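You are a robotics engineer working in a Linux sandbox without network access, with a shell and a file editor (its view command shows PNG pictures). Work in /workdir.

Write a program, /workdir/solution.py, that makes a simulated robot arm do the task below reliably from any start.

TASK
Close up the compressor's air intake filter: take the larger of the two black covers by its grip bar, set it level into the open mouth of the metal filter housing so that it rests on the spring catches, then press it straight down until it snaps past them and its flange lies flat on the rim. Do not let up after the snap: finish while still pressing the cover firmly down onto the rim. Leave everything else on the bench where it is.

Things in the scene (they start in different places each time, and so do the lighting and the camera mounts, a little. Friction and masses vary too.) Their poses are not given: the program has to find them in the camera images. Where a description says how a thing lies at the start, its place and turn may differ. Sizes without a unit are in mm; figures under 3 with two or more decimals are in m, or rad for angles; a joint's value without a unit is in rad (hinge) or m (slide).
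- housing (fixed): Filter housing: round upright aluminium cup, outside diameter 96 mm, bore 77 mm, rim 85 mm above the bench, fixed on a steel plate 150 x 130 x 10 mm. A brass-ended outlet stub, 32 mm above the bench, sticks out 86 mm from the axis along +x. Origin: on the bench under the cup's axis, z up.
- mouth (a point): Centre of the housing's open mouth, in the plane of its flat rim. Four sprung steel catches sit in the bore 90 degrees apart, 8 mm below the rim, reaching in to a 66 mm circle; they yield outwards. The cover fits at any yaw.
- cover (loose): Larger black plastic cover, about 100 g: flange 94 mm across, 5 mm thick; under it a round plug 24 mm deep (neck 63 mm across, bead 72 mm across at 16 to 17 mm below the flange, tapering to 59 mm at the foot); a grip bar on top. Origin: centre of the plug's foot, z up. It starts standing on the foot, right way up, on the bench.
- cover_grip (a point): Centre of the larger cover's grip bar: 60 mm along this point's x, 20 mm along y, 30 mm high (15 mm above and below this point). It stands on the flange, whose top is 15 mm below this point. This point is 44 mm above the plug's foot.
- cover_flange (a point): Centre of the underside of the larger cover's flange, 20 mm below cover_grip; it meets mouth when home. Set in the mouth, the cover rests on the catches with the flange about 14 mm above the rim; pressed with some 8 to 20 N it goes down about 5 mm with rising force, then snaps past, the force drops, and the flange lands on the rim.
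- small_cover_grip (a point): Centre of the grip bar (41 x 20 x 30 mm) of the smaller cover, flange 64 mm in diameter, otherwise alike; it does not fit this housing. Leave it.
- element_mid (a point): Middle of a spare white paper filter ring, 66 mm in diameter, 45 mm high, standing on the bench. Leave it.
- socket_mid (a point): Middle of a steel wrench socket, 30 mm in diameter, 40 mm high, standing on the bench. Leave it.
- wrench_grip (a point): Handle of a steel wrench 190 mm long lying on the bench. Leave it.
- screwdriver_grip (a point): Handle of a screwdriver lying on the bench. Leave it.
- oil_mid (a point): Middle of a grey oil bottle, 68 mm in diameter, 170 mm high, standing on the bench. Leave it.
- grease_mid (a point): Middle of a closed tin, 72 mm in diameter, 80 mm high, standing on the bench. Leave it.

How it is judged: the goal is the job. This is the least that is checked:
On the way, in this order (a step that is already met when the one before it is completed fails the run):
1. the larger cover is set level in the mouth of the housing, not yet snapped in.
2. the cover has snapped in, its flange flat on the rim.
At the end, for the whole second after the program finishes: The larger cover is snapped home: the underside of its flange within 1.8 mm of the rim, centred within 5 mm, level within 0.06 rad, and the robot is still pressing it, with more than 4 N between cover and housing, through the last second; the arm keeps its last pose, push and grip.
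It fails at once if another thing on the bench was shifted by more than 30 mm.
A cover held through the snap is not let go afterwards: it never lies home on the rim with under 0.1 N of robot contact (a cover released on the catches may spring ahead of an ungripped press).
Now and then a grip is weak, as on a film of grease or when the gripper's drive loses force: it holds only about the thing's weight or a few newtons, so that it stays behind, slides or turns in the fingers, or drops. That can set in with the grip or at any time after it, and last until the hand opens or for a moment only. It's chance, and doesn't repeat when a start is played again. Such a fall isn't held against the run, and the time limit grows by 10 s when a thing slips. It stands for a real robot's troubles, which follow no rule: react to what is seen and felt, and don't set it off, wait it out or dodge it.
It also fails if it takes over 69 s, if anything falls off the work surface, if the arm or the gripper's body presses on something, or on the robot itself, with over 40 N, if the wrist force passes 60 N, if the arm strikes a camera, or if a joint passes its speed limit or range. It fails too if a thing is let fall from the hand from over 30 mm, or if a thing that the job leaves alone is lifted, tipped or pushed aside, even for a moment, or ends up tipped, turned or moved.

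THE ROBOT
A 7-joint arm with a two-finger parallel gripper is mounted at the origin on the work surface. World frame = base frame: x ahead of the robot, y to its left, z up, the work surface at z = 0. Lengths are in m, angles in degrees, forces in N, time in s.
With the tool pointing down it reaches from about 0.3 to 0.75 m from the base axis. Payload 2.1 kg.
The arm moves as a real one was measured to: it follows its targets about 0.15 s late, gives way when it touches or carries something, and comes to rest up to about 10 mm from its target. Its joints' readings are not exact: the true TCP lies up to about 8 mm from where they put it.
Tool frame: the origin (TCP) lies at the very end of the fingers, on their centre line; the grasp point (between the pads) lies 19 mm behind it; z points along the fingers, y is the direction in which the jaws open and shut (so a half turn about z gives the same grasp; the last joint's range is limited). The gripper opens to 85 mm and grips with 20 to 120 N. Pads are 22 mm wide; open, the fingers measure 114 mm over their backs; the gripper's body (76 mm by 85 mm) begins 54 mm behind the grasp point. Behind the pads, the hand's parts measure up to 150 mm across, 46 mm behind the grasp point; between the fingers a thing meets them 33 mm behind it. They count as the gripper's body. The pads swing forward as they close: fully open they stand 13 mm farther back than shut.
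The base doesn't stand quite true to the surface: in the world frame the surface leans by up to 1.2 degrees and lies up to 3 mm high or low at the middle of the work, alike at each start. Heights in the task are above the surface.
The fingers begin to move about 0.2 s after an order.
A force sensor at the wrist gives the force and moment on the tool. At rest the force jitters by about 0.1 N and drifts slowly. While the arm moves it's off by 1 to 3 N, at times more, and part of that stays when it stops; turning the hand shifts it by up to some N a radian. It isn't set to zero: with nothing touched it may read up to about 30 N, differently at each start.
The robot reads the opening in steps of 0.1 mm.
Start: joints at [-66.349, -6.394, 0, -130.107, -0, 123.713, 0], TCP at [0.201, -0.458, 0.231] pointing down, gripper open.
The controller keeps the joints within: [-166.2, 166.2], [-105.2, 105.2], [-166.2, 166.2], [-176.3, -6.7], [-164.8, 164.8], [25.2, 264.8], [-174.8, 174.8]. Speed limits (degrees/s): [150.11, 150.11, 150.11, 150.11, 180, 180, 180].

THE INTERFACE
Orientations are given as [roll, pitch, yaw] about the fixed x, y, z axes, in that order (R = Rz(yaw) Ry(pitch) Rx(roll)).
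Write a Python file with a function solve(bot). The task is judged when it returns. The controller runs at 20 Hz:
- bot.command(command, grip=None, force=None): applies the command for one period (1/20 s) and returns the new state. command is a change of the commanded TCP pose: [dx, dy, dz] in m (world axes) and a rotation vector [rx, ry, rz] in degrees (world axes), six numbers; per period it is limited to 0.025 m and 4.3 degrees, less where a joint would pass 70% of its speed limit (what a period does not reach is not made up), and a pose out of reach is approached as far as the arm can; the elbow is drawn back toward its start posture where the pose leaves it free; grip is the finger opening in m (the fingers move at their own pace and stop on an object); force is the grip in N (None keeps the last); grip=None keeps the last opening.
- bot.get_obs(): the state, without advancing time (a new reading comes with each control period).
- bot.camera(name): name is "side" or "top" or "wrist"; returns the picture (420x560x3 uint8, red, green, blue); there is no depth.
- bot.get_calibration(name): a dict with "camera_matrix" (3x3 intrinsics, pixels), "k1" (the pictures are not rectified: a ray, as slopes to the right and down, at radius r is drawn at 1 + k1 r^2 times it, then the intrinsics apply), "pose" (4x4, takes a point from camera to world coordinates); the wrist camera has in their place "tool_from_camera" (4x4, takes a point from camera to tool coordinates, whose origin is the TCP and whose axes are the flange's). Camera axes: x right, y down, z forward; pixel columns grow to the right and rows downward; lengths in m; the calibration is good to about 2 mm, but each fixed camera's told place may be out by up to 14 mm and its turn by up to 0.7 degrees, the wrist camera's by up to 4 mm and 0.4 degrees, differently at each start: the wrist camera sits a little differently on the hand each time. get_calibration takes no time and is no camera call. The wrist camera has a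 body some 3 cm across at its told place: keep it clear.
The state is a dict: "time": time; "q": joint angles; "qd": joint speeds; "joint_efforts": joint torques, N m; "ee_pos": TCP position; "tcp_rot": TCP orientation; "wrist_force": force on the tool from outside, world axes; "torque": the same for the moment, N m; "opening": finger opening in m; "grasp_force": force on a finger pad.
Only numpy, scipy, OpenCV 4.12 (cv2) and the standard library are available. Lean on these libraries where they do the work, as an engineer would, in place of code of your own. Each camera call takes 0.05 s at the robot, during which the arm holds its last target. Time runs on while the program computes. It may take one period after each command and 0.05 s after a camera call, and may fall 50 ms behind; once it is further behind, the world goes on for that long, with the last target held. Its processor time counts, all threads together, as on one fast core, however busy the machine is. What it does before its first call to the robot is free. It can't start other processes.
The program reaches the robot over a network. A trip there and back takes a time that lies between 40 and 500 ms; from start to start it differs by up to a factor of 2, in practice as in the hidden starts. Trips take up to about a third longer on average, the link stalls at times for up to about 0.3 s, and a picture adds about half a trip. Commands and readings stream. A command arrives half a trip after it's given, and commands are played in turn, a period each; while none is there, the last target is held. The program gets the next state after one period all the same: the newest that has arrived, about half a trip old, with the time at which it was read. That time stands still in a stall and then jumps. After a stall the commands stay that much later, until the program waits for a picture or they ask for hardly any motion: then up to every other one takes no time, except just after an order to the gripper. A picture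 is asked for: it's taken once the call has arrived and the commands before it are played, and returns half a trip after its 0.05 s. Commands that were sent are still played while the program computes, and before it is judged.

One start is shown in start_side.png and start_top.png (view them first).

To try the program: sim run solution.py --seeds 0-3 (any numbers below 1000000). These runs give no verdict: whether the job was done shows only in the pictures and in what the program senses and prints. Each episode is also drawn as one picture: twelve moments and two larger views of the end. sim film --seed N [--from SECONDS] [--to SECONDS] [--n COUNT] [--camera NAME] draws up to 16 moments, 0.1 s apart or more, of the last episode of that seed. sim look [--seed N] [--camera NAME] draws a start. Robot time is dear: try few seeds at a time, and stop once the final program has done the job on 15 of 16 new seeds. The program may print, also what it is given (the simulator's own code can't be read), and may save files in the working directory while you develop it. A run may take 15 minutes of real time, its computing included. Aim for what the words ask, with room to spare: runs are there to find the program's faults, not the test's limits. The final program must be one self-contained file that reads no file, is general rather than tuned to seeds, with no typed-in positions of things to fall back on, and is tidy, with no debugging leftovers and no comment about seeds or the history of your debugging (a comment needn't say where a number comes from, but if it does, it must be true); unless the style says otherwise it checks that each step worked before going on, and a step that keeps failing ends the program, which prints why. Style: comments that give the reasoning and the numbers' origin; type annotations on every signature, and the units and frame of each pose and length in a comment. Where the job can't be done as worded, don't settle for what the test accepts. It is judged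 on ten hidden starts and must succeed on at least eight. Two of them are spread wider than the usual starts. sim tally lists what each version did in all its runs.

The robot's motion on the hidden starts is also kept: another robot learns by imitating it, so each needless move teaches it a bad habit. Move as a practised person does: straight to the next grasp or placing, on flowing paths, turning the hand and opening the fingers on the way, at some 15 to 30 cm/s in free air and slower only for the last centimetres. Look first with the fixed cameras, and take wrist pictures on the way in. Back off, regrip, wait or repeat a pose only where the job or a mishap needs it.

View /workdir/start_side.png

View /workdir/start_top.png

```bash
cd /workdir; ls -la; sim --help; sim run --help; sim look --help; sim film --help; nproc; python3 -V
```

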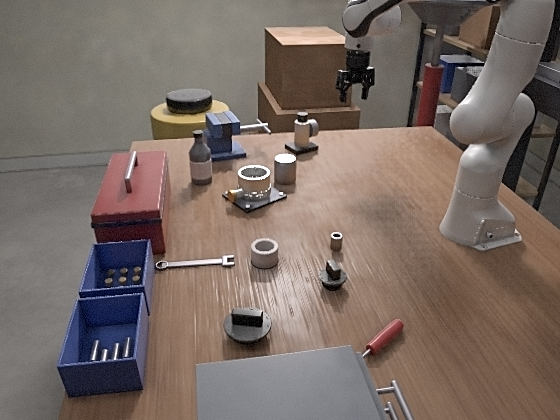

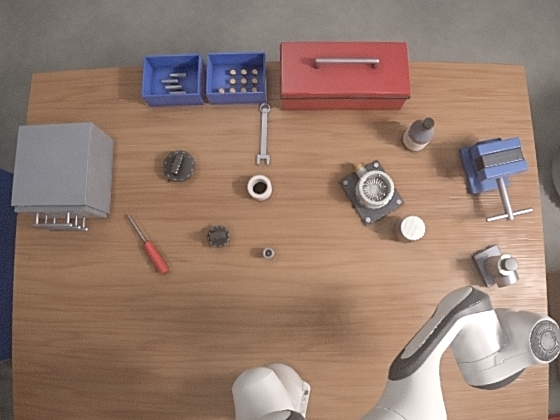

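```text
total 712
drwxr-xr-x  3 agent agent   4096 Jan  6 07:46 .
drwxr-xr-x 23 root  root    4096 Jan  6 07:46 ..
drwxr-xr-x  2 agent agent   4096 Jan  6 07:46 pics
-rw-r--r--  1 agent agent 364902 Jan  1  1970 start_side.png
-rw-r--r--  1 agent agent 347585 Jan  1  1970 start_top.png
usage: sim [-h] {run,look,film,tally} ...

positional arguments:
  {run,look,film,tally}

options:
  -h, --help            show this help message and exit
usage: sim run [-h] [--seeds SEEDS] [--film] program

positional arguments:
  program

options:
  -h, --help     show this help message and exit
  --seeds SEEDS
  --film
usage: sim look [-h] [--seed SEED] [--camera CAMERA]

options:
  -h, --help       show this help message and exit
  --seed SEED
  --camera CAMERA
usage: sim film [-h] [--seed SEED] [--from START] [--to STOP] [--n N]
                [--camera CAMERA]

options:
  -h, --help       show this help message and exit
  --seed SEED
  --from START
  --to STOP
  --n N
  --camera CAMERA
4
Python 3.13.15
```

```bash
cd /workdir; for s in 0 1 2 3 4 5; do sim look --seed $s --camera top; done; sim look --seed 0 --camera wrist; sim look --seed 1; ls pics; sim tally; python3 -c "import cv2,scipy,numpy;print(cv2.__version__,scipy.__version__,numpy.__version__)"; python3 -c "import matplotlib"
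```

```text
picture: /workdir/pics/look_1.png
picture: /workdir/pics/look_2.png
picture: /workdir/pics/look_3.png
picture: /workdir/pics/look_4.png
picture: /workdir/pics/look_5.png
picture: /workdir/pics/look_6.png
picture: /workdir/pics/look_7.png
picture: /workdir/pics/look_8.png
look_1.png
look_2.png
look_3.png
look_4.png
look_5.png
look_6.png
look_7.png
look_8.png
no runs yet
4.12.0 1.16.1 2.3.5
Traceback (most recent call last):
  File "<string>", line 1, in <module>
    import matplotlib
ModuleNotFoundError: No module named 'matplotlib'
```

```bash
cd /workdir; python3 -c "
import cv2,numpy as np
I=[cv2.imread(f'pics/look_{i}.png') for i in range(1,9)]
print([i.shape for i in I])
cv2.imwrite('m.png',np.vstack([np.hstack(I[0:3]),np.hstack(I[3:6])]))"
```

View /workdir/m.png

View /workdir/pics/look_7.png

```text
[(420, 560, 3), (420, 560, 3), (420, 560, 3), (420, 560, 3), (420, 560, 3), (420, 560, 3), (420, 560, 3), (420, 560, 3)]
```

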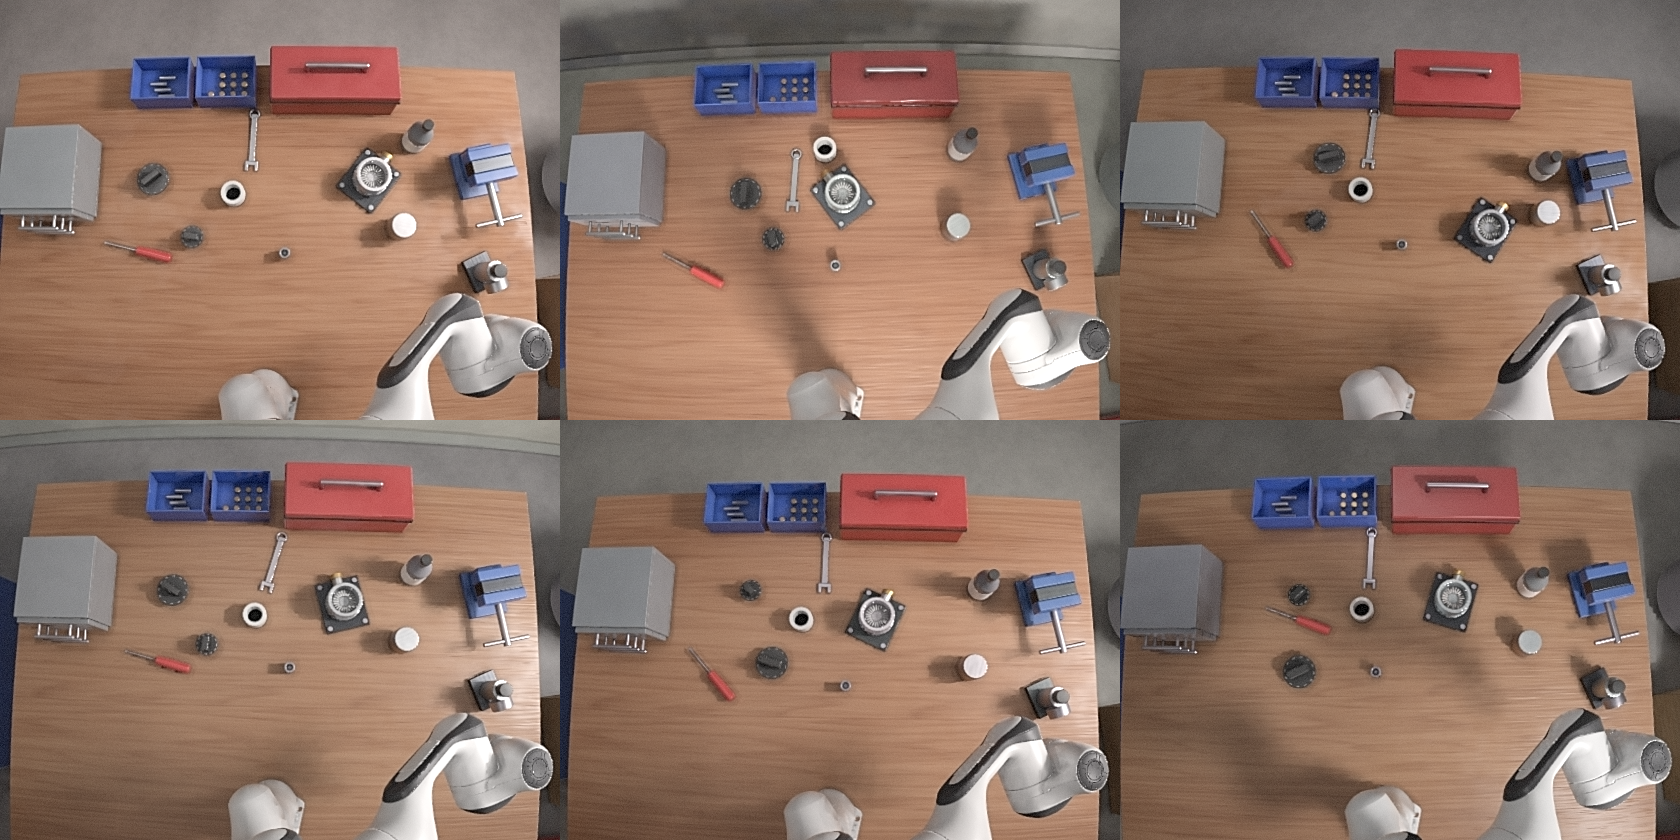

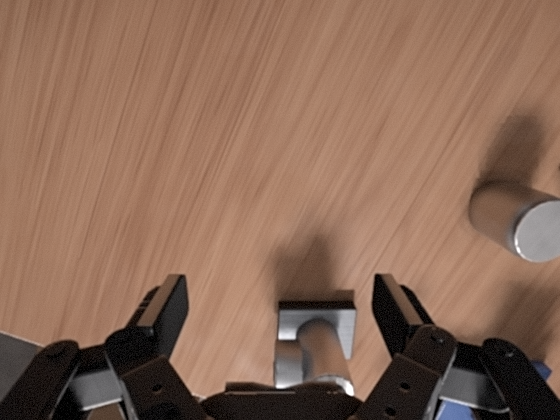

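```bash
cd /workdir; mkdir -p data; cat > grab.py <<'E'
import pickle,time,os,numpy as np
def solve(bot):
    d={'obs':bot.get_obs()}
    for n in ('top','side','wrist'):
        d[n]=bot.camera(n); d['c'+n]=bot.get_calibration(n); print(n,bot.get_obs()['time'])
    k=len([f for f in os.listdir('data') if f.startswith('g')])
    pickle.dump(d,open(f'data/g{k}.pkl','wb'))
    np.set_printoptions(precision=4,suppress=True)
    if k==0: print({a:b for a,b in d.items() if a[0] in 'co'})
E
sim run grab.py --seeds 0-0; sim run grab.py --seeds 1-1; ls data
```

```text
seed 0: ran (2.48 s)
  peaks (forces smoothed over 0.04 s; joint_speed as a share of its limit): {'wrist_N': 0.04, 'joint_speed': 0.0}
  printed:
    top 0.2583
    side 0.6833
    wrist 1.0583
    {'obs': {'time': 0.0, 'q': array([ -66.3499,   -6.4341,    0.0027, -130.1564,   -0.    ,  123.7029,
              0.0026]), 'qd': array([-0.0922, -0.0646, -0.0845, -0.0076,  0.0481,  0.1358,  0.0162]), 'joint_efforts': array([  0.3847, -26.873 ,   0.3519,  22.8643,   0.6626,   2.4097,
            -0.0131]), 'ee_pos': array([ 0.2005, -0.4577,  0.2313]), 'tcp_rot': array([179.9997,   0.0194, -66.3499]), 'wrist_force': array([  3.7639,   7.3184, -12.2638]), 'torque': array([ 0.2229, -0.0103,  0.0602]), 'grasp_force': 0.0, 'opening': 0.085386}, 'ctop': {'camera_matrix': array([[459.9215,   0.    , 282.2838],
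           [  0.    , 459.9215, 208.1723],
           [  0.    ,   0.    ,   1.    ]]), 'k1': -0.158254829345852, 'pose': array([[-0.0129, -0.989 ,  0.147 ,  0.3334],
           [-0.9998,  0.011 , -0.0139, -0.0337],
           [ 0.0121, -0.1472, -0.989 ,  1.3036],
           [ 0.    ,  0.    ,  0.    ,  1.    ]])}, 'cside': {'camera_matrix': array([[460.0173,   0.    , 285.3869],
           [  0.    , 460.0173, 209.9288],
           [  0.    ,   0.    ,   1.    ]]), 'k1': -0.09494519833733799, 'pose': array([[-0.9833,  0.0577, -0.1727,  0.7109],
           [ 0.179 ,  0.4802, -0.8587,  0.9335],
           [ 0.0334, -0.8752, -0.4825,  0.6233],
           [ 0.    ,  0.    ,  0.    ,  1.    ]])}, 'cwrist': {'camera_matrix': array([[322.1945,   0.    , 280.4727],
           [  0.    , 322.1945, 204.5462],
           [  0.    ,   0.    ,   1.    ]]), 'k1': -0.028482955227465565, 'tool_from_camera': array([[ 0.0005,  0.9458,  0.3246, -0.0829],
           [-1.    ,  0.0003,  0.0008, -0.0017],
           [ 0.0007, -0.3246,  0.9458, -0.1433],
           [ 0.    ,  0.    ,  0.    ,  1.    ]])}}
1 run
seed 1: ran (2.88 s)
  peaks (forces smoothed over 0.04 s; joint_speed as a share of its limit): {'wrist_N': 0.04, 'joint_speed': 0.0}
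  printed:
    top 0.35
    side 0.925
    wrist 1.3917
1 run
g0.pkl
g1.pkl
```

```bash
cd /workdir; cat > v.py <<'E'
import pickle,cv2,numpy as np
def proj(P,c,T):
    Q=(P-T[:3,3])@T[:3,:3]; s=Q[...,:2]/Q[...,2:]; s=s*(1+c['k1']*(s**2).sum(-1,keepdims=True)); K=c['camera_matrix']
    return s*[K[0,0],K[1,1]]+K[:2,2]
def ortho(im,c,T,z,x0,x1,y0,y1,res):
    X,Y=np.meshgrid(np.arange(x1,x0,-res),np.arange(y1,y0,-res),indexing='ij')
    uv=proj(np.stack([X,Y,X*0+z],-1),c,T).astype(np.float32)
    return cv2.remap(im,uv[...,0],uv[...,1],cv2.INTER_CUBIC)
if __name__=='__main__':
    o=[]
    for k in (0,1):
        d=pickle.load(open(f'data/g{k}.pkl','rb'))
        o.append(np.hstack([ortho(d[n],d['c'+n],d['c'+n]['pose'],0.03,0.25,0.8,-0.5,0.5,0.001) for n in ('top','side')]))
        print(d['ctop'],d['cwrist'])
    cv2.imwrite('m.png',np.vstack(o)[...,::-1])
E
python3 v.py
```

View /workdir/m.png

```text
{'camera_matrix': array([[459.92149565,   0.        , 282.28383512],
       [  0.        , 459.92149565, 208.17227431],
       [  0.        ,   0.        ,   1.        ]]), 'k1': -0.158254829345852, 'pose': array([[-0.01292508, -0.98904844,  0.14702426,  0.33338253],
       [-0.99984327,  0.01100457, -0.01386848, -0.03369843],
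       [ 0.01209866, -0.14718047, -0.98903566,  1.30356516],
       [ 0.        ,  0.        ,  0.        ,  1.        ]])} {'camera_matrix': array([[322.19447628,   0.        , 280.47267959],
       [  0.        , 322.19447628, 204.54621409],
       [  0.        ,   0.        ,   1.        ]]), 'k1': -0.028482955227465565, 'tool_from_camera': array([[ 5.27902843e-04,  9.45844415e-01,  3.24619875e-01,
        -8.29242305e-02],
       [-9.99999608e-01,  2.68660451e-04,  8.43422322e-04,
        -1.73667439e-03],
       [ 7.10533771e-04, -3.24620194e-01,  9.45844186e-01,
        -1.43302276e-01],
       [ 0.00000000e+00,  0.00000000e+00,  0.00000000e+00,
         1.00000000e+00]])}
{'camera_matrix': array([[459.92149565,   0.        , 282.28383512],
       [  0.        , 459.92149565, 208.17227431],
       [  0.        ,   0.        ,   1.        ]]), 'k1': -0.158254829345852, 'pose': array([[-0.01968421, -0.98762476,  0.15559516,  0.30615122],
       [-0.99980501,  0.01919938, -0.00461832, -0.01994227],
       [ 0.00157384, -0.15565573, -0.98781011,  1.31843322],
       [ 0.        ,  0.        ,  0.        ,  1.        ]])} {'camera_matrix': array([[322.19447628,   0.        , 280.47267959],
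       [  0.        , 322.19447628, 204.54621409],
       [  0.        ,   0.        ,   1.        ]]), 'k1': -0.028482955227465565, 'tool_from_camera': array([[ 5.27902843e-04,  9.45844415e-01,  3.24619875e-01,
        -8.29239373e-02],
       [-9.99999608e-01,  2.68660451e-04,  8.43422322e-04,
        -1.73932082e-03],
       [ 7.10533771e-04, -3.24620194e-01,  9.45844186e-01,
        -1.43302012e-01],
       [ 0.00000000e+00,  0.00000000e+00,  0.00000000e+00,
         1.00000000e+00]])}
```

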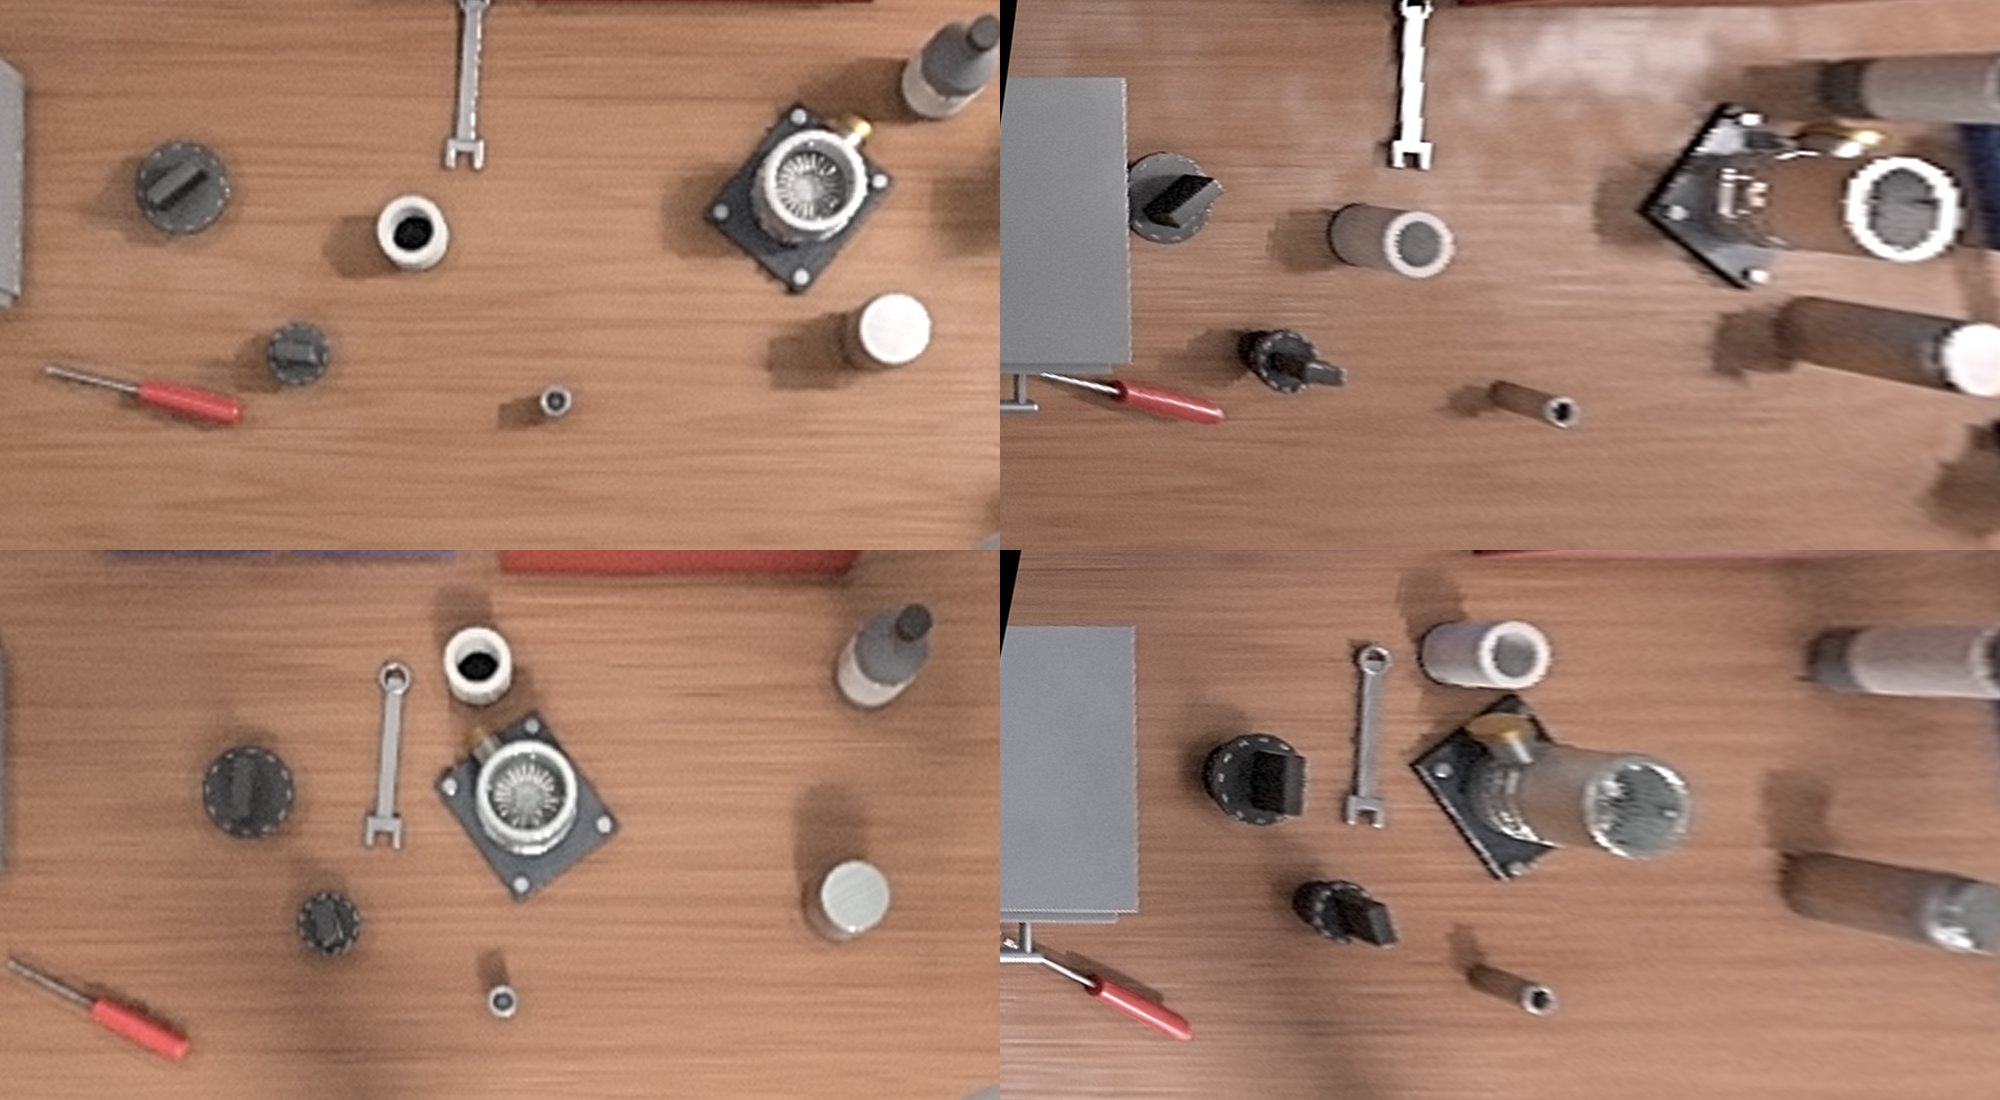

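```bash
cd /workdir; mkdir -p looks; time for s in $(seq 0 47); do for c in top side; do p=$(sim look --seed $s --camera $c | sed 's/picture: //'); mv $p looks/${c}_$s.png; done; done; python3 -c "
import cv2,numpy as np
I=[cv2.imread(f'looks/top_{i}.png')[30:330,40:520] for i in range(6,30)]
cv2.imwrite('m.png',np.vstack([np.hstack(I[k:k+4]) for k in range(0,24,4)]))"
```

View /workdir/m.png

```text

real	1m45.345s
user	0m2.595s
sys	0m0.717s
```

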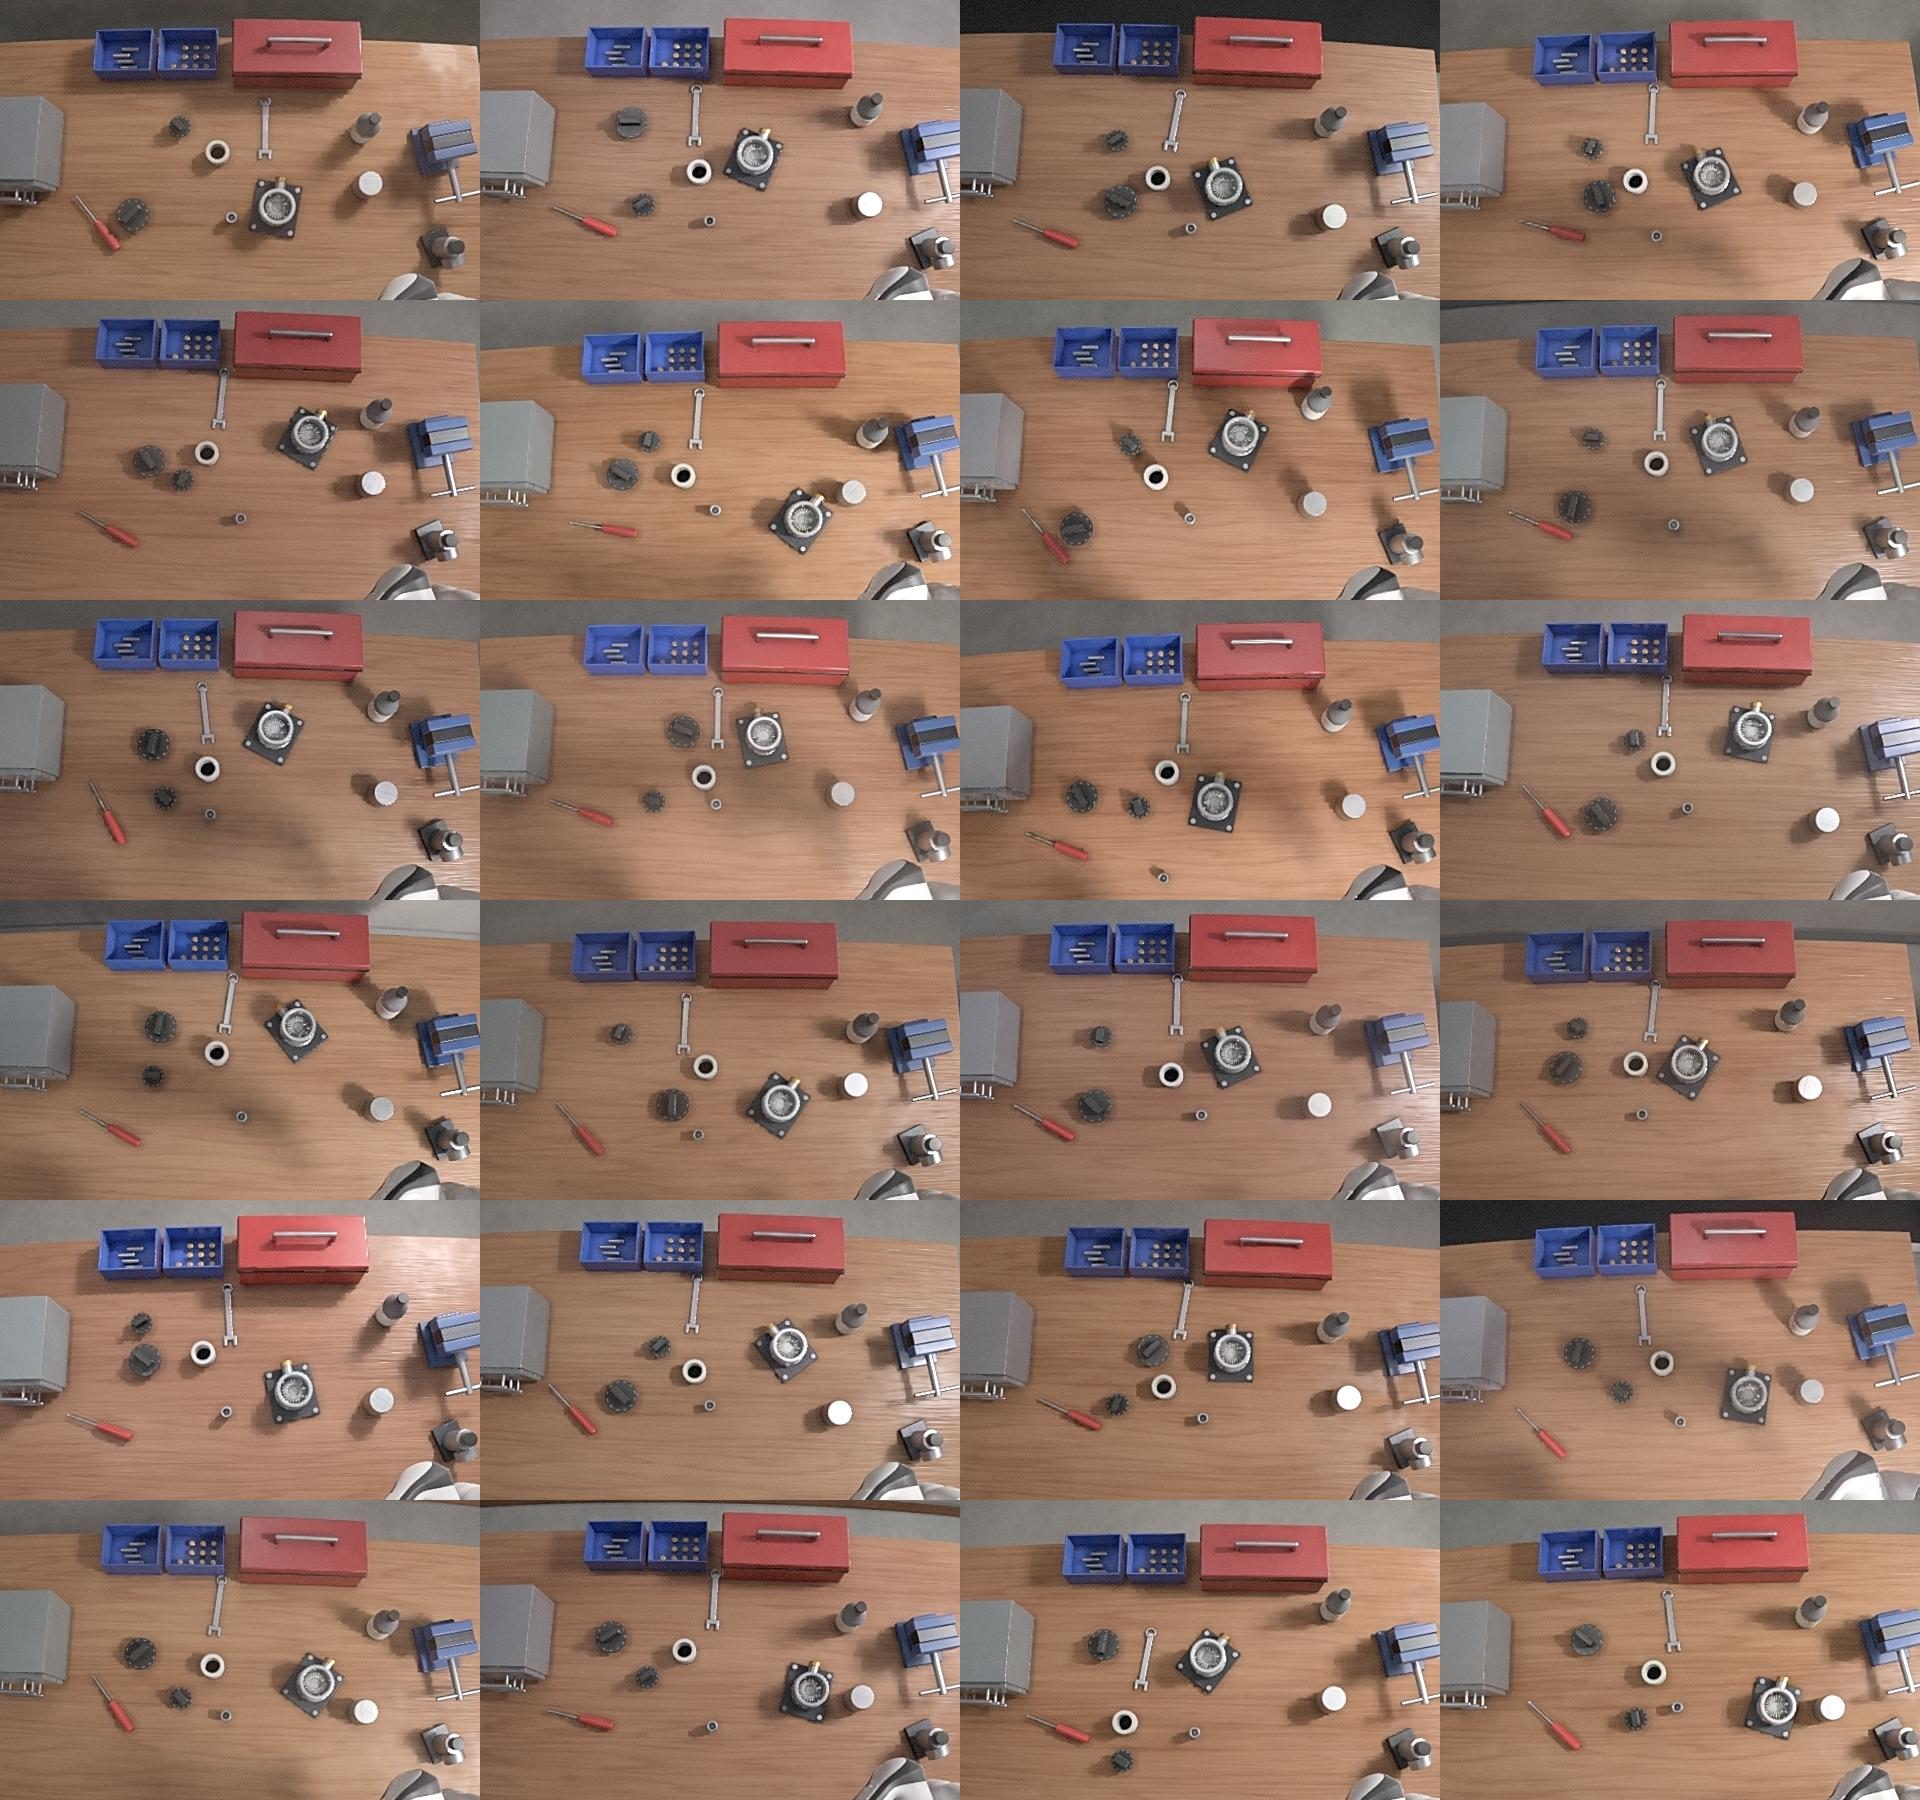

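```bash
cd /workdir; cat > vis.py <<'E'
import cv2,numpy as np
from dataclasses import dataclass
Array=np.ndarray
FLANGE_R=.047; FLANGE_TOP=.029; BAR=np.array([.06,.02,.03]); RIM_Z=.085; RIM_R=.048; BORE_R=.0385
@dataclass
class View:
    image: Array
    matrix: Array
    k1: float
    pose: Array
    def project(self,points):
        local=(points-self.pose[:3,3])@self.pose[:3,:3]
        s=local[...,:2]/local[...,2:]
        s=s*(1+self.k1*(s**2).sum(-1,keepdims=True))
        return s*np.diag(self.matrix)[:2]+self.matrix[:2,2]
    def sample(self,points):
        uv=self.project(points).astype(np.float32)
        return cv2.remap(self.image,uv[...,0],uv[...,1],cv2.INTER_LINEAR,borderMode=cv2.BORDER_REPLICATE)
def grid(xs,ys,z):
    x,y=np.meshgrid(xs,ys,indexing='ij'); return np.stack([x,y,np.full_like(x,z)],-1)
def ring_mean(a,r0,r1,step):
    n=int(r1/step)+1; r=np.hypot(*np.mgrid[-n:n+1,-n:n+1])*step
    k=((r>=r0)&(r<=r1)).astype(np.float32)
    return cv2.filter2D(a,-1,k/k.sum(),borderType=cv2.BORDER_REPLICATE)
def warmth(rgb): return (rgb[...,0]-rgb[...,2])/(rgb.sum(-1)+10)
def maps(view,z):
    pts=grid(np.arange(.2,.82,.0025),np.arange(-.55,.55,.0025),z)
    rgb=view.sample(pts); w=warmth(rgb); w=w/np.median(w)
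    grey=np.clip((.8-np.abs(w))/.4,0,1); l=rgb.mean(-1); l=l/np.median(l)
    return pts,grey,l
def find_cover(view):
    pts,grey,l=maps(view,FLANGE_TOP); s=.0025
    black=grey*np.clip((1.15-l)/.3,0,1)
    sc=np.minimum(ring_mean(black,0,.034,s),ring_mean(black,.034,.045,s))-ring_mean(grey,.050,.060,s)
    i=np.unravel_index(sc.argmax(),sc.shape); o=sc.copy(); o[np.linalg.norm(pts-pts[i],axis=-1)<.05]=-9
    return pts[i],sc[i],o.max()
def find_mouth(view):
    pts,grey,l=maps(view,RIM_Z); s=.0025
    l=np.minimum(l,1.6)
    sc=(ring_mean(l*grey,.039,.047,s)-ring_mean(l,.052,.062,s))*ring_mean(grey,0,.06,s)
    i=np.unravel_index(sc.argmax(),sc.shape); o=sc.copy(); o[np.linalg.norm(pts-pts[i],axis=-1)<.05]=-9
    return pts[i],sc[i],o.max()
E
cat > t1.py <<'E'
from vis import *
import pickle,time
d=pickle.load(open('data/g0.pkl','rb')); c=d['ctop']
o=[];o2=[]
for s in range(48):
    v=View(cv2.imread(f'looks/top_{s}.png')[...,::-1].astype(np.float32),c['camera_matrix'],c['k1'],c['pose'])
    t=time.time();a=find_cover(v);b=find_mouth(v)
    print(s,a[0][:2].round(3),'%.2f %.2f'%a[1:],b[0][:2].round(3),'%.2f %.2f'%b[1:],'%.3f'%(time.time()-t))
    g=np.arange(.07,-.07,-.001)
    for (p,_,_),L in ((a,o),(b,o2)):
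        im=v.sample(grid(g,g,0)+p).astype(np.uint8).copy(); cv2.circle(im,(70,70),50,(0,255,0),1); L.append(im)
o+=o2
cv2.imwrite('m.png',np.vstack([np.hstack(o[k:k+12]) for k in range(0,96,12)])[...,::-1])
E
python3 t1.py
```

View /workdir/m.png

```text
0 [0.613 0.317] 0.94 0.27 [ 0.608 -0.303] 0.80 0.13 0.078
1 [0.57  0.222] 0.87 0.28 [ 0.56 -0.05] 0.68 0.20 0.067
2 [0.67  0.157] 0.89 0.26 [ 0.463 -0.288] 0.81 0.12 0.069
3 [0.638 0.26 ] 0.87 0.26 [ 0.593 -0.223] 0.75 0.11 0.065
4 [0.43  0.145] 0.85 0.25 [ 0.553 -0.145] 0.89 0.11 0.062
5 [0.405 0.237] 0.88 0.34 [ 0.603 -0.19 ] 0.80 0.22 0.064
6 [0.425 0.255] 0.85 0.24 [ 0.44  -0.143] 0.91 0.14 0.060
7 [0.688 0.21 ] 0.93 0.27 [ 0.583 -0.14 ] 0.88 0.13 0.064
8 [0.463 0.177] 0.94 0.30 [ 0.495 -0.108] 0.94 0.11 0.066
9 [0.475 0.18 ] 0.84 0.25 [ 0.523 -0.13 ] 0.78 0.23 0.065
10 [0.575 0.212] 0.83 0.28 [ 0.64 -0.24] 0.81 0.09 0.065
11 [0.538 0.23 ] 0.87 0.26 [ 0.405 -0.268] 0.77 0.16 0.063
12 [0.385 0.302] 0.90 0.27 [ 0.635 -0.158] 0.78 0.14 0.063
13 [0.445 0.25 ] 0.78 0.26 [ 0.618 -0.155] 0.72 0.12 0.064
14 [0.623 0.2  ] 0.88 0.26 [ 0.655 -0.145] 0.82 0.10 0.060
15 [0.66  0.057] 0.80 0.23 [ 0.638 -0.165] 0.68 0.14 0.065
16 [0.475 0.287] 0.80 0.33 [ 0.455 -0.085] 0.81 0.09 0.062
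17 [0.425 0.175] 0.80 0.23 [ 0.653 -0.248] 0.74 0.14 0.060
18 [0.675 0.18 ] 0.87 0.34 [ 0.66  -0.208] 0.65 0.14 0.063
19 [0.45 0.09] 0.66 0.25 [ 0.448 -0.208] 0.89 0.06 0.068
20 [0.448 0.25 ] 0.94 0.27 [ 0.585 -0.135] 0.79 0.12 0.064
21 [0.558 0.28 ] 0.76 0.30 [ 0.558 -0.07 ] 0.78 0.08 0.059
22 [0.58  0.225] 0.93 0.27 [ 0.485 -0.19 ] 0.80 0.13 0.063
23 [0.478 0.232] 0.88 0.29 [ 0.605 -0.235] 0.72 0.13 0.058
24 [0.605 0.087] 0.90 0.30 [ 0.588 -0.133] 0.89 0.11 0.063
25 [0.598 0.24 ] 0.75 0.23 [ 0.473 -0.228] 0.60 0.17 0.057
26 [0.598 0.237] 0.79 0.24 [ 0.503 -0.25 ] 0.77 0.07 0.065
27 [0.648 0.267] 0.87 0.31 [ 0.483 -0.29 ] 0.78 0.14 0.059
28 [0.623 0.227] 0.86 0.26 [ 0.575 -0.068] 0.88 0.17 0.064
29 [0.638 0.22 ] 0.92 0.29 [ 0.44  -0.305] 0.85 0.10 0.060
30 [0.415 0.12 ] 0.82 0.27 [ 0.465 -0.08 ] 0.75 0.07 0.058
31 [0.555 0.287] 0.93 0.26 [ 0.52  -0.253] 0.71 0.13 0.057
32 [0.578 0.122] 0.93 0.32 [ 0.49  -0.135] 0.93 0.20 0.066
33 [0.69  0.217] 0.96 0.33 [ 0.468 -0.228] 0.86 0.15 0.060
34 [0.43  0.205] 0.79 0.21 [ 0.6   -0.165] 0.70 0.10 0.060
35 [0.46  0.142] 0.74 0.27 [ 0.57 -0.18] 0.66 0.08 0.059
36 [0.618 0.222] 0.88 0.26 [ 0.503 -0.175] 0.76 0.09 0.058
37 [0.543 0.02 ] 0.87 0.26 [ 0.52  -0.265] 0.76 0.12 0.070
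38 [0.51  0.027] 0.80 0.23 [ 0.608 -0.193] 0.65 0.17 0.060
39 [0.373 0.255] 0.79 0.32 [ 0.468 -0.245] 0.78 0.15 0.065
40 [0.423 0.14 ] 0.87 0.24 [ 0.59 -0.14] 0.82 0.13 0.060
41 [0.553 0.275] 0.95 0.25 [ 0.59  -0.213] 0.69 0.11 0.065
42 [0.598 0.27 ] 0.81 0.23 [ 0.57  -0.223] 0.61 0.12 0.058
43 [0.633 0.157] 0.91 0.32 [ 0.493 -0.14 ] 0.91 0.09 0.060
44 [0.558 0.3  ] 0.88 0.27 [ 0.533 -0.158] 0.83 0.10 0.059
45 [0.518 0.11 ] 0.93 0.25 [ 0.653 -0.233] 0.71 0.11 0.063
46 [0.568 0.185] 0.89 0.25 [ 0.63 -0.25] 0.68 0.17 0.059
47 [0.583 0.037] 0.92 0.32 [ 0.685 -0.163] 0.81 0.12 0.067
```

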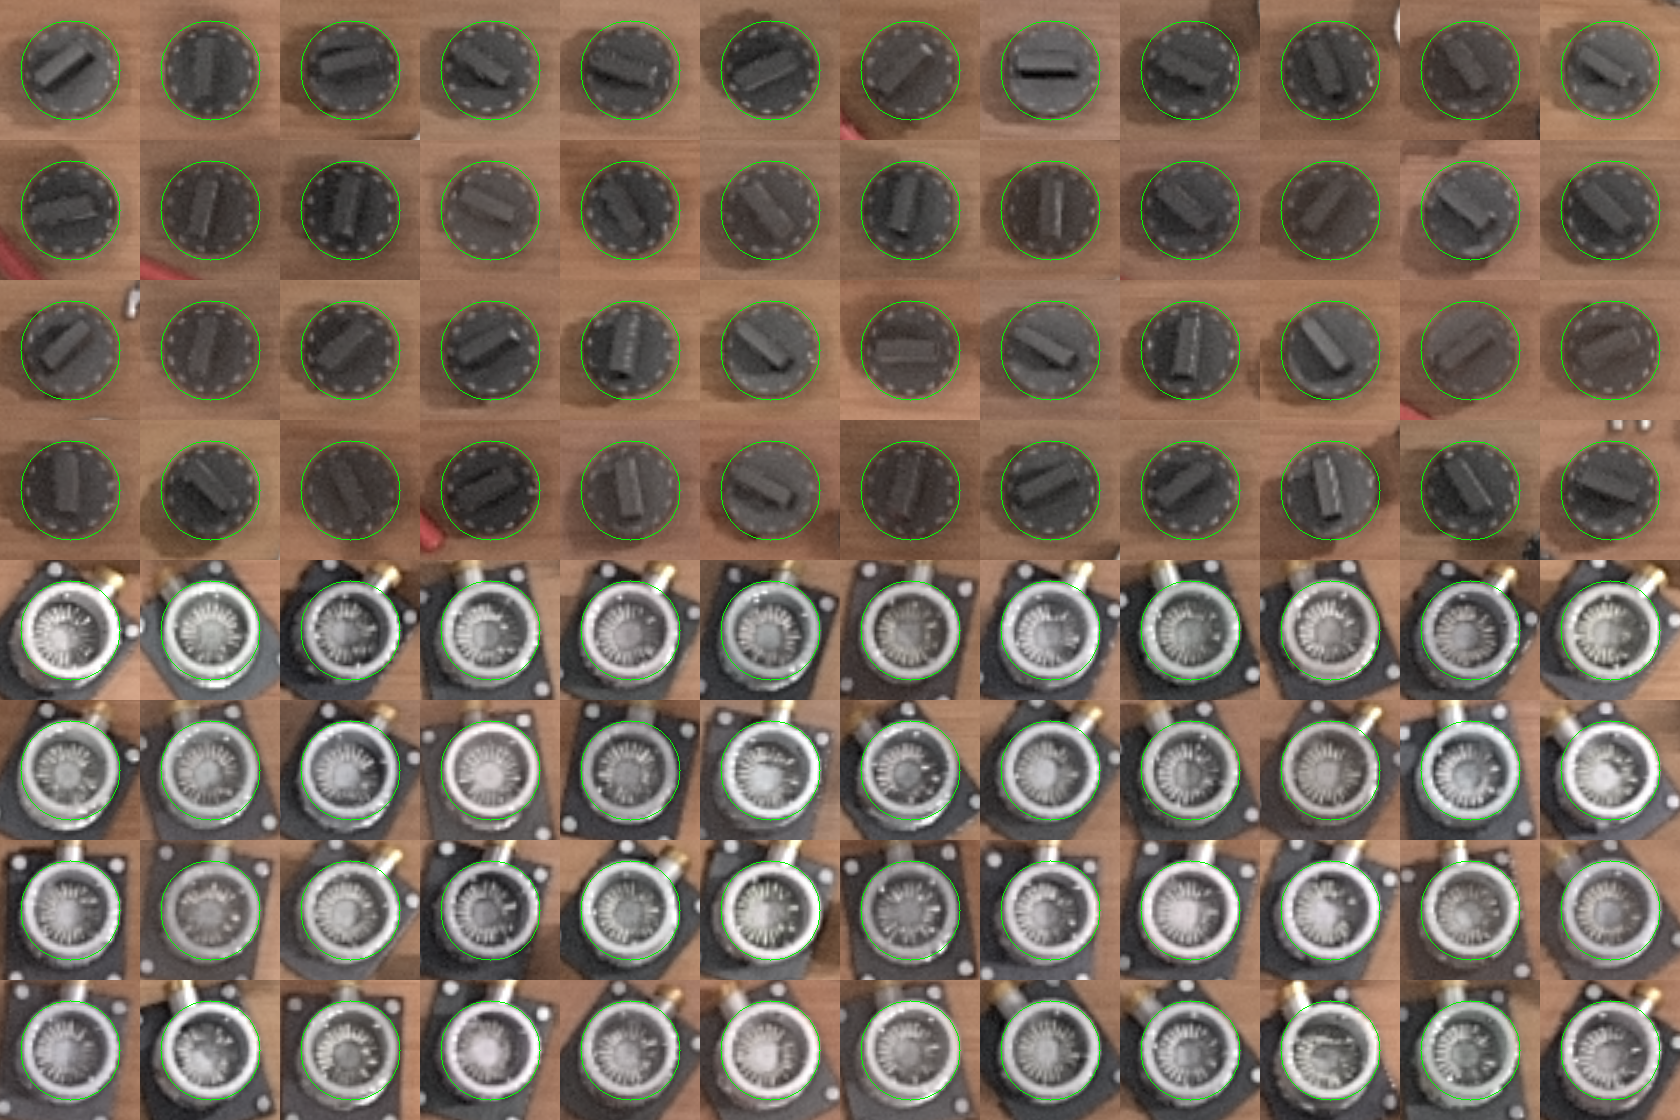

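```bash
cd /workdir; cat >> vis.py <<'E'
def rot2(a): return np.array([[np.cos(a),-np.sin(a),0],[np.sin(a),np.cos(a),0],[0,0,1]])
def coarse_yaw(view,centre):
    step=.002; g=np.arange(-.044,.0441,step); h=np.arange(-.024,.0241,step)
    base=grid(g,h,BAR[2]); best=[]
    x,y=np.meshgrid(np.arange(-17,18)*step,np.arange(-8,9)*step,indexing='ij')
    top=(abs(x)<.029)&(abs(y)<.009); side=(abs(x)<.029)&(abs(y)>.011)
    k=(top/top.sum()-side/side.sum()).astype(np.float32)
    yaws=np.radians(np.arange(0,180,3))
    for a in yaws:
        p=view.sample(base@rot2(a).T+centre).mean(-1)
        r=cv2.matchTemplate(p,k,cv2.TM_CCORR)[3:-3,2:-2]
        best.append(r.max())
    return yaws[np.argmax(best)],max(best)
E
cat > t2.py <<'E'
from vis import *
import pickle,time
d=pickle.load(open('data/g0.pkl','rb')); c=d['ctop']
o=[]
for s in range(48):
    v=View(cv2.imread(f'looks/top_{s}.png')[...,::-1].astype(np.float32),c['camera_matrix'],c['k1'],c['pose'])
    p=find_cover(v)[0]; t=time.time(); a,q=coarse_yaw(v,p); t=time.time()-t
    g=np.arange(.07,-.07,-.001)
    im=np.clip(v.sample(grid(g,g,0.03)@rot2(a).T+p)*2,0,255).astype(np.uint8).copy(); cv2.rectangle(im,(54,34),(86,106),(0,255,0),1); cv2.putText(im,'%.1f'%q,(0,12),0,.4,(0,0,0));o.append(im)
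print(t)
cv2.imwrite('m.png',np.vstack([np.hstack(o[k:k+12]) for k in range(0,48,12)])[...,::-1])
E
python3 t2.py
cat vis.py > hover.py; cat >> hover.py <<'E'
import pickle,os
from scipy.spatial.transform import Rotation as Rot
def solve(bot):
    np.set_printoptions(precision=4,suppress=True)
    c=bot.get_calibration('top'); v=View(bot.camera('top').astype(np.float32),c['camera_matrix'],c['k1'],c['pose'])
    p=find_cover(v)[0]; m=find_mouth(v)[0]; a=np.degrees(coarse_yaw(v,p)[0]); a=(a+65)%180-65
    o=bot.get_obs(); st={'p':o['ee_pos'].copy(),'y':o['tcp_rot'][2]}; log=[]; pics=[]
    def go(g,y,T,grip=None):
        p0,y0=st['p'].copy(),st['y']; n=int(T*20)
        for i in range(1,n+1):
            s=i/n; s=s**3*(10-15*s+6*s*s); q=p0+(g-p0)*s; yy=y0+(y-y0)*s
            o=bot.command([*(q-st['p']),0,0,yy-st['y']],grip=grip); st['p']=q; st['y']=yy; log.append((q,yy,o))
    def pic():
        a=bot.get_obs(); im=bot.camera('wrist'); o=bot.get_obs(); pics.append((im,o)); print('pic',a['time'],o['time'],st,o['ee_pos'],o['tcp_rot'])
    go(np.array([*p[:2],.13]),a,4,.05); pic(); go(st['p'],a,.6); pic()
    go(np.array([*m[:2],.16]),a,2.5); pic(); go(st['p'],a,.6); pic()
    go(np.array([*m[:2],.16])+rot2(np.radians(a))@[.04,0,0],a,1.);go(st['p'],a,.4); pic()
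    k=len([f for f in os.listdir('data') if f.startswith('h')])
    pickle.dump(dict(log=log,pics=pics,c=bot.get_calibration('wrist'),p=p,m=m,a=a),open(f'data/h{k}.pkl','wb'))
    print(p,m,a)
E
sim run hover.py --seeds 0; sim run hover.py --seeds 15
```

View /workdir/m.png

```text
0.01804375648498535
seed 0: ran (12.99 s, 0.05 s of it while the program computed)
  peaks (forces smoothed over 0.04 s; joint_speed as a share of its limit): {'wrist_N': 1.14, 'joint_speed': 0.33}
  printed:
    pic 4.3333 4.725 {'p': array([0.6125, 0.3175, 0.13  ]), 'y': np.float64(-51.0)} [0.6122 0.3144 0.1296] [-179.1956   -0.5619  -50.402 ]
    pic 5.3583 5.7667 {'p': array([0.6125, 0.3175, 0.13  ]), 'y': np.float64(-51.0)} [0.6136 0.3153 0.1272] [-179.5183   -0.5725  -51.4426]
    pic 8.2667 8.7 {'p': array([ 0.6075, -0.3025,  0.16  ]), 'y': np.float64(-51.0)} [ 0.605  -0.3051  0.16  ] [179.2287  -1.4135 -51.4908]
    pic 9.2917 9.7167 {'p': array([ 0.6075, -0.3025,  0.16  ]), 'y': np.float64(-51.0)} [ 0.6055 -0.304   0.16  ] [179.4069  -1.2643 -51.4319]
    pic 11.1 11.5917 {'p': array([ 0.6327, -0.3336,  0.16  ]), 'y': np.float64(-51.0)} [ 0.6312 -0.3338  0.1601] [179.6762  -1.0723 -51.6364]
    [0.6125 0.3175 0.029 ] [ 0.6075 -0.3025  0.085 ] -51.0
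seed 0 drawn, picture: /workdir/pics/film_3_0.png
1 run
seed 15: ran (13.46 s, 0.06 s of it while the program computed)
  peaks (forces smoothed over 0.04 s; joint_speed as a share of its limit): {'wrist_N': 1.12, 'joint_speed': 0.2}
  printed:
    pic 4.3667 4.8417 {'p': array([0.64  , 0.0925, 0.13  ]), 'y': np.float64(72.00000000000001)} [0.6394 0.0925 0.1302] [179.1526  -0.6428  71.2319]
    pic 5.4583 5.9167 {'p': array([0.64  , 0.0925, 0.13  ]), 'y': np.float64(72.0)} [0.6407 0.0904 0.1288] [178.9397   0.0249  71.5452]
    pic 8.4083 9.0833 {'p': array([ 0.625, -0.135,  0.16 ]), 'y': np.float64(72.0)} [ 0.6282 -0.137   0.156 ] [179.049    0.8335  71.5681]
    pic 9.7 10.1 {'p': array([ 0.625, -0.135,  0.16 ]), 'y': np.float64(72.0)} [ 0.6282 -0.1368  0.156 ] [179.056    0.7948  71.5903]
    pic 11.5 12.025 {'p': array([ 0.6374, -0.097 ,  0.16  ]), 'y': np.float64(72.0)} [ 0.6371 -0.1003  0.1593] [178.9555   0.3322  73.0342]
    [0.64   0.0925 0.029 ] [ 0.625 -0.135  0.085] 72.0
seed 15 drawn, picture: /workdir/pics/film_4_15.png
1 run
```

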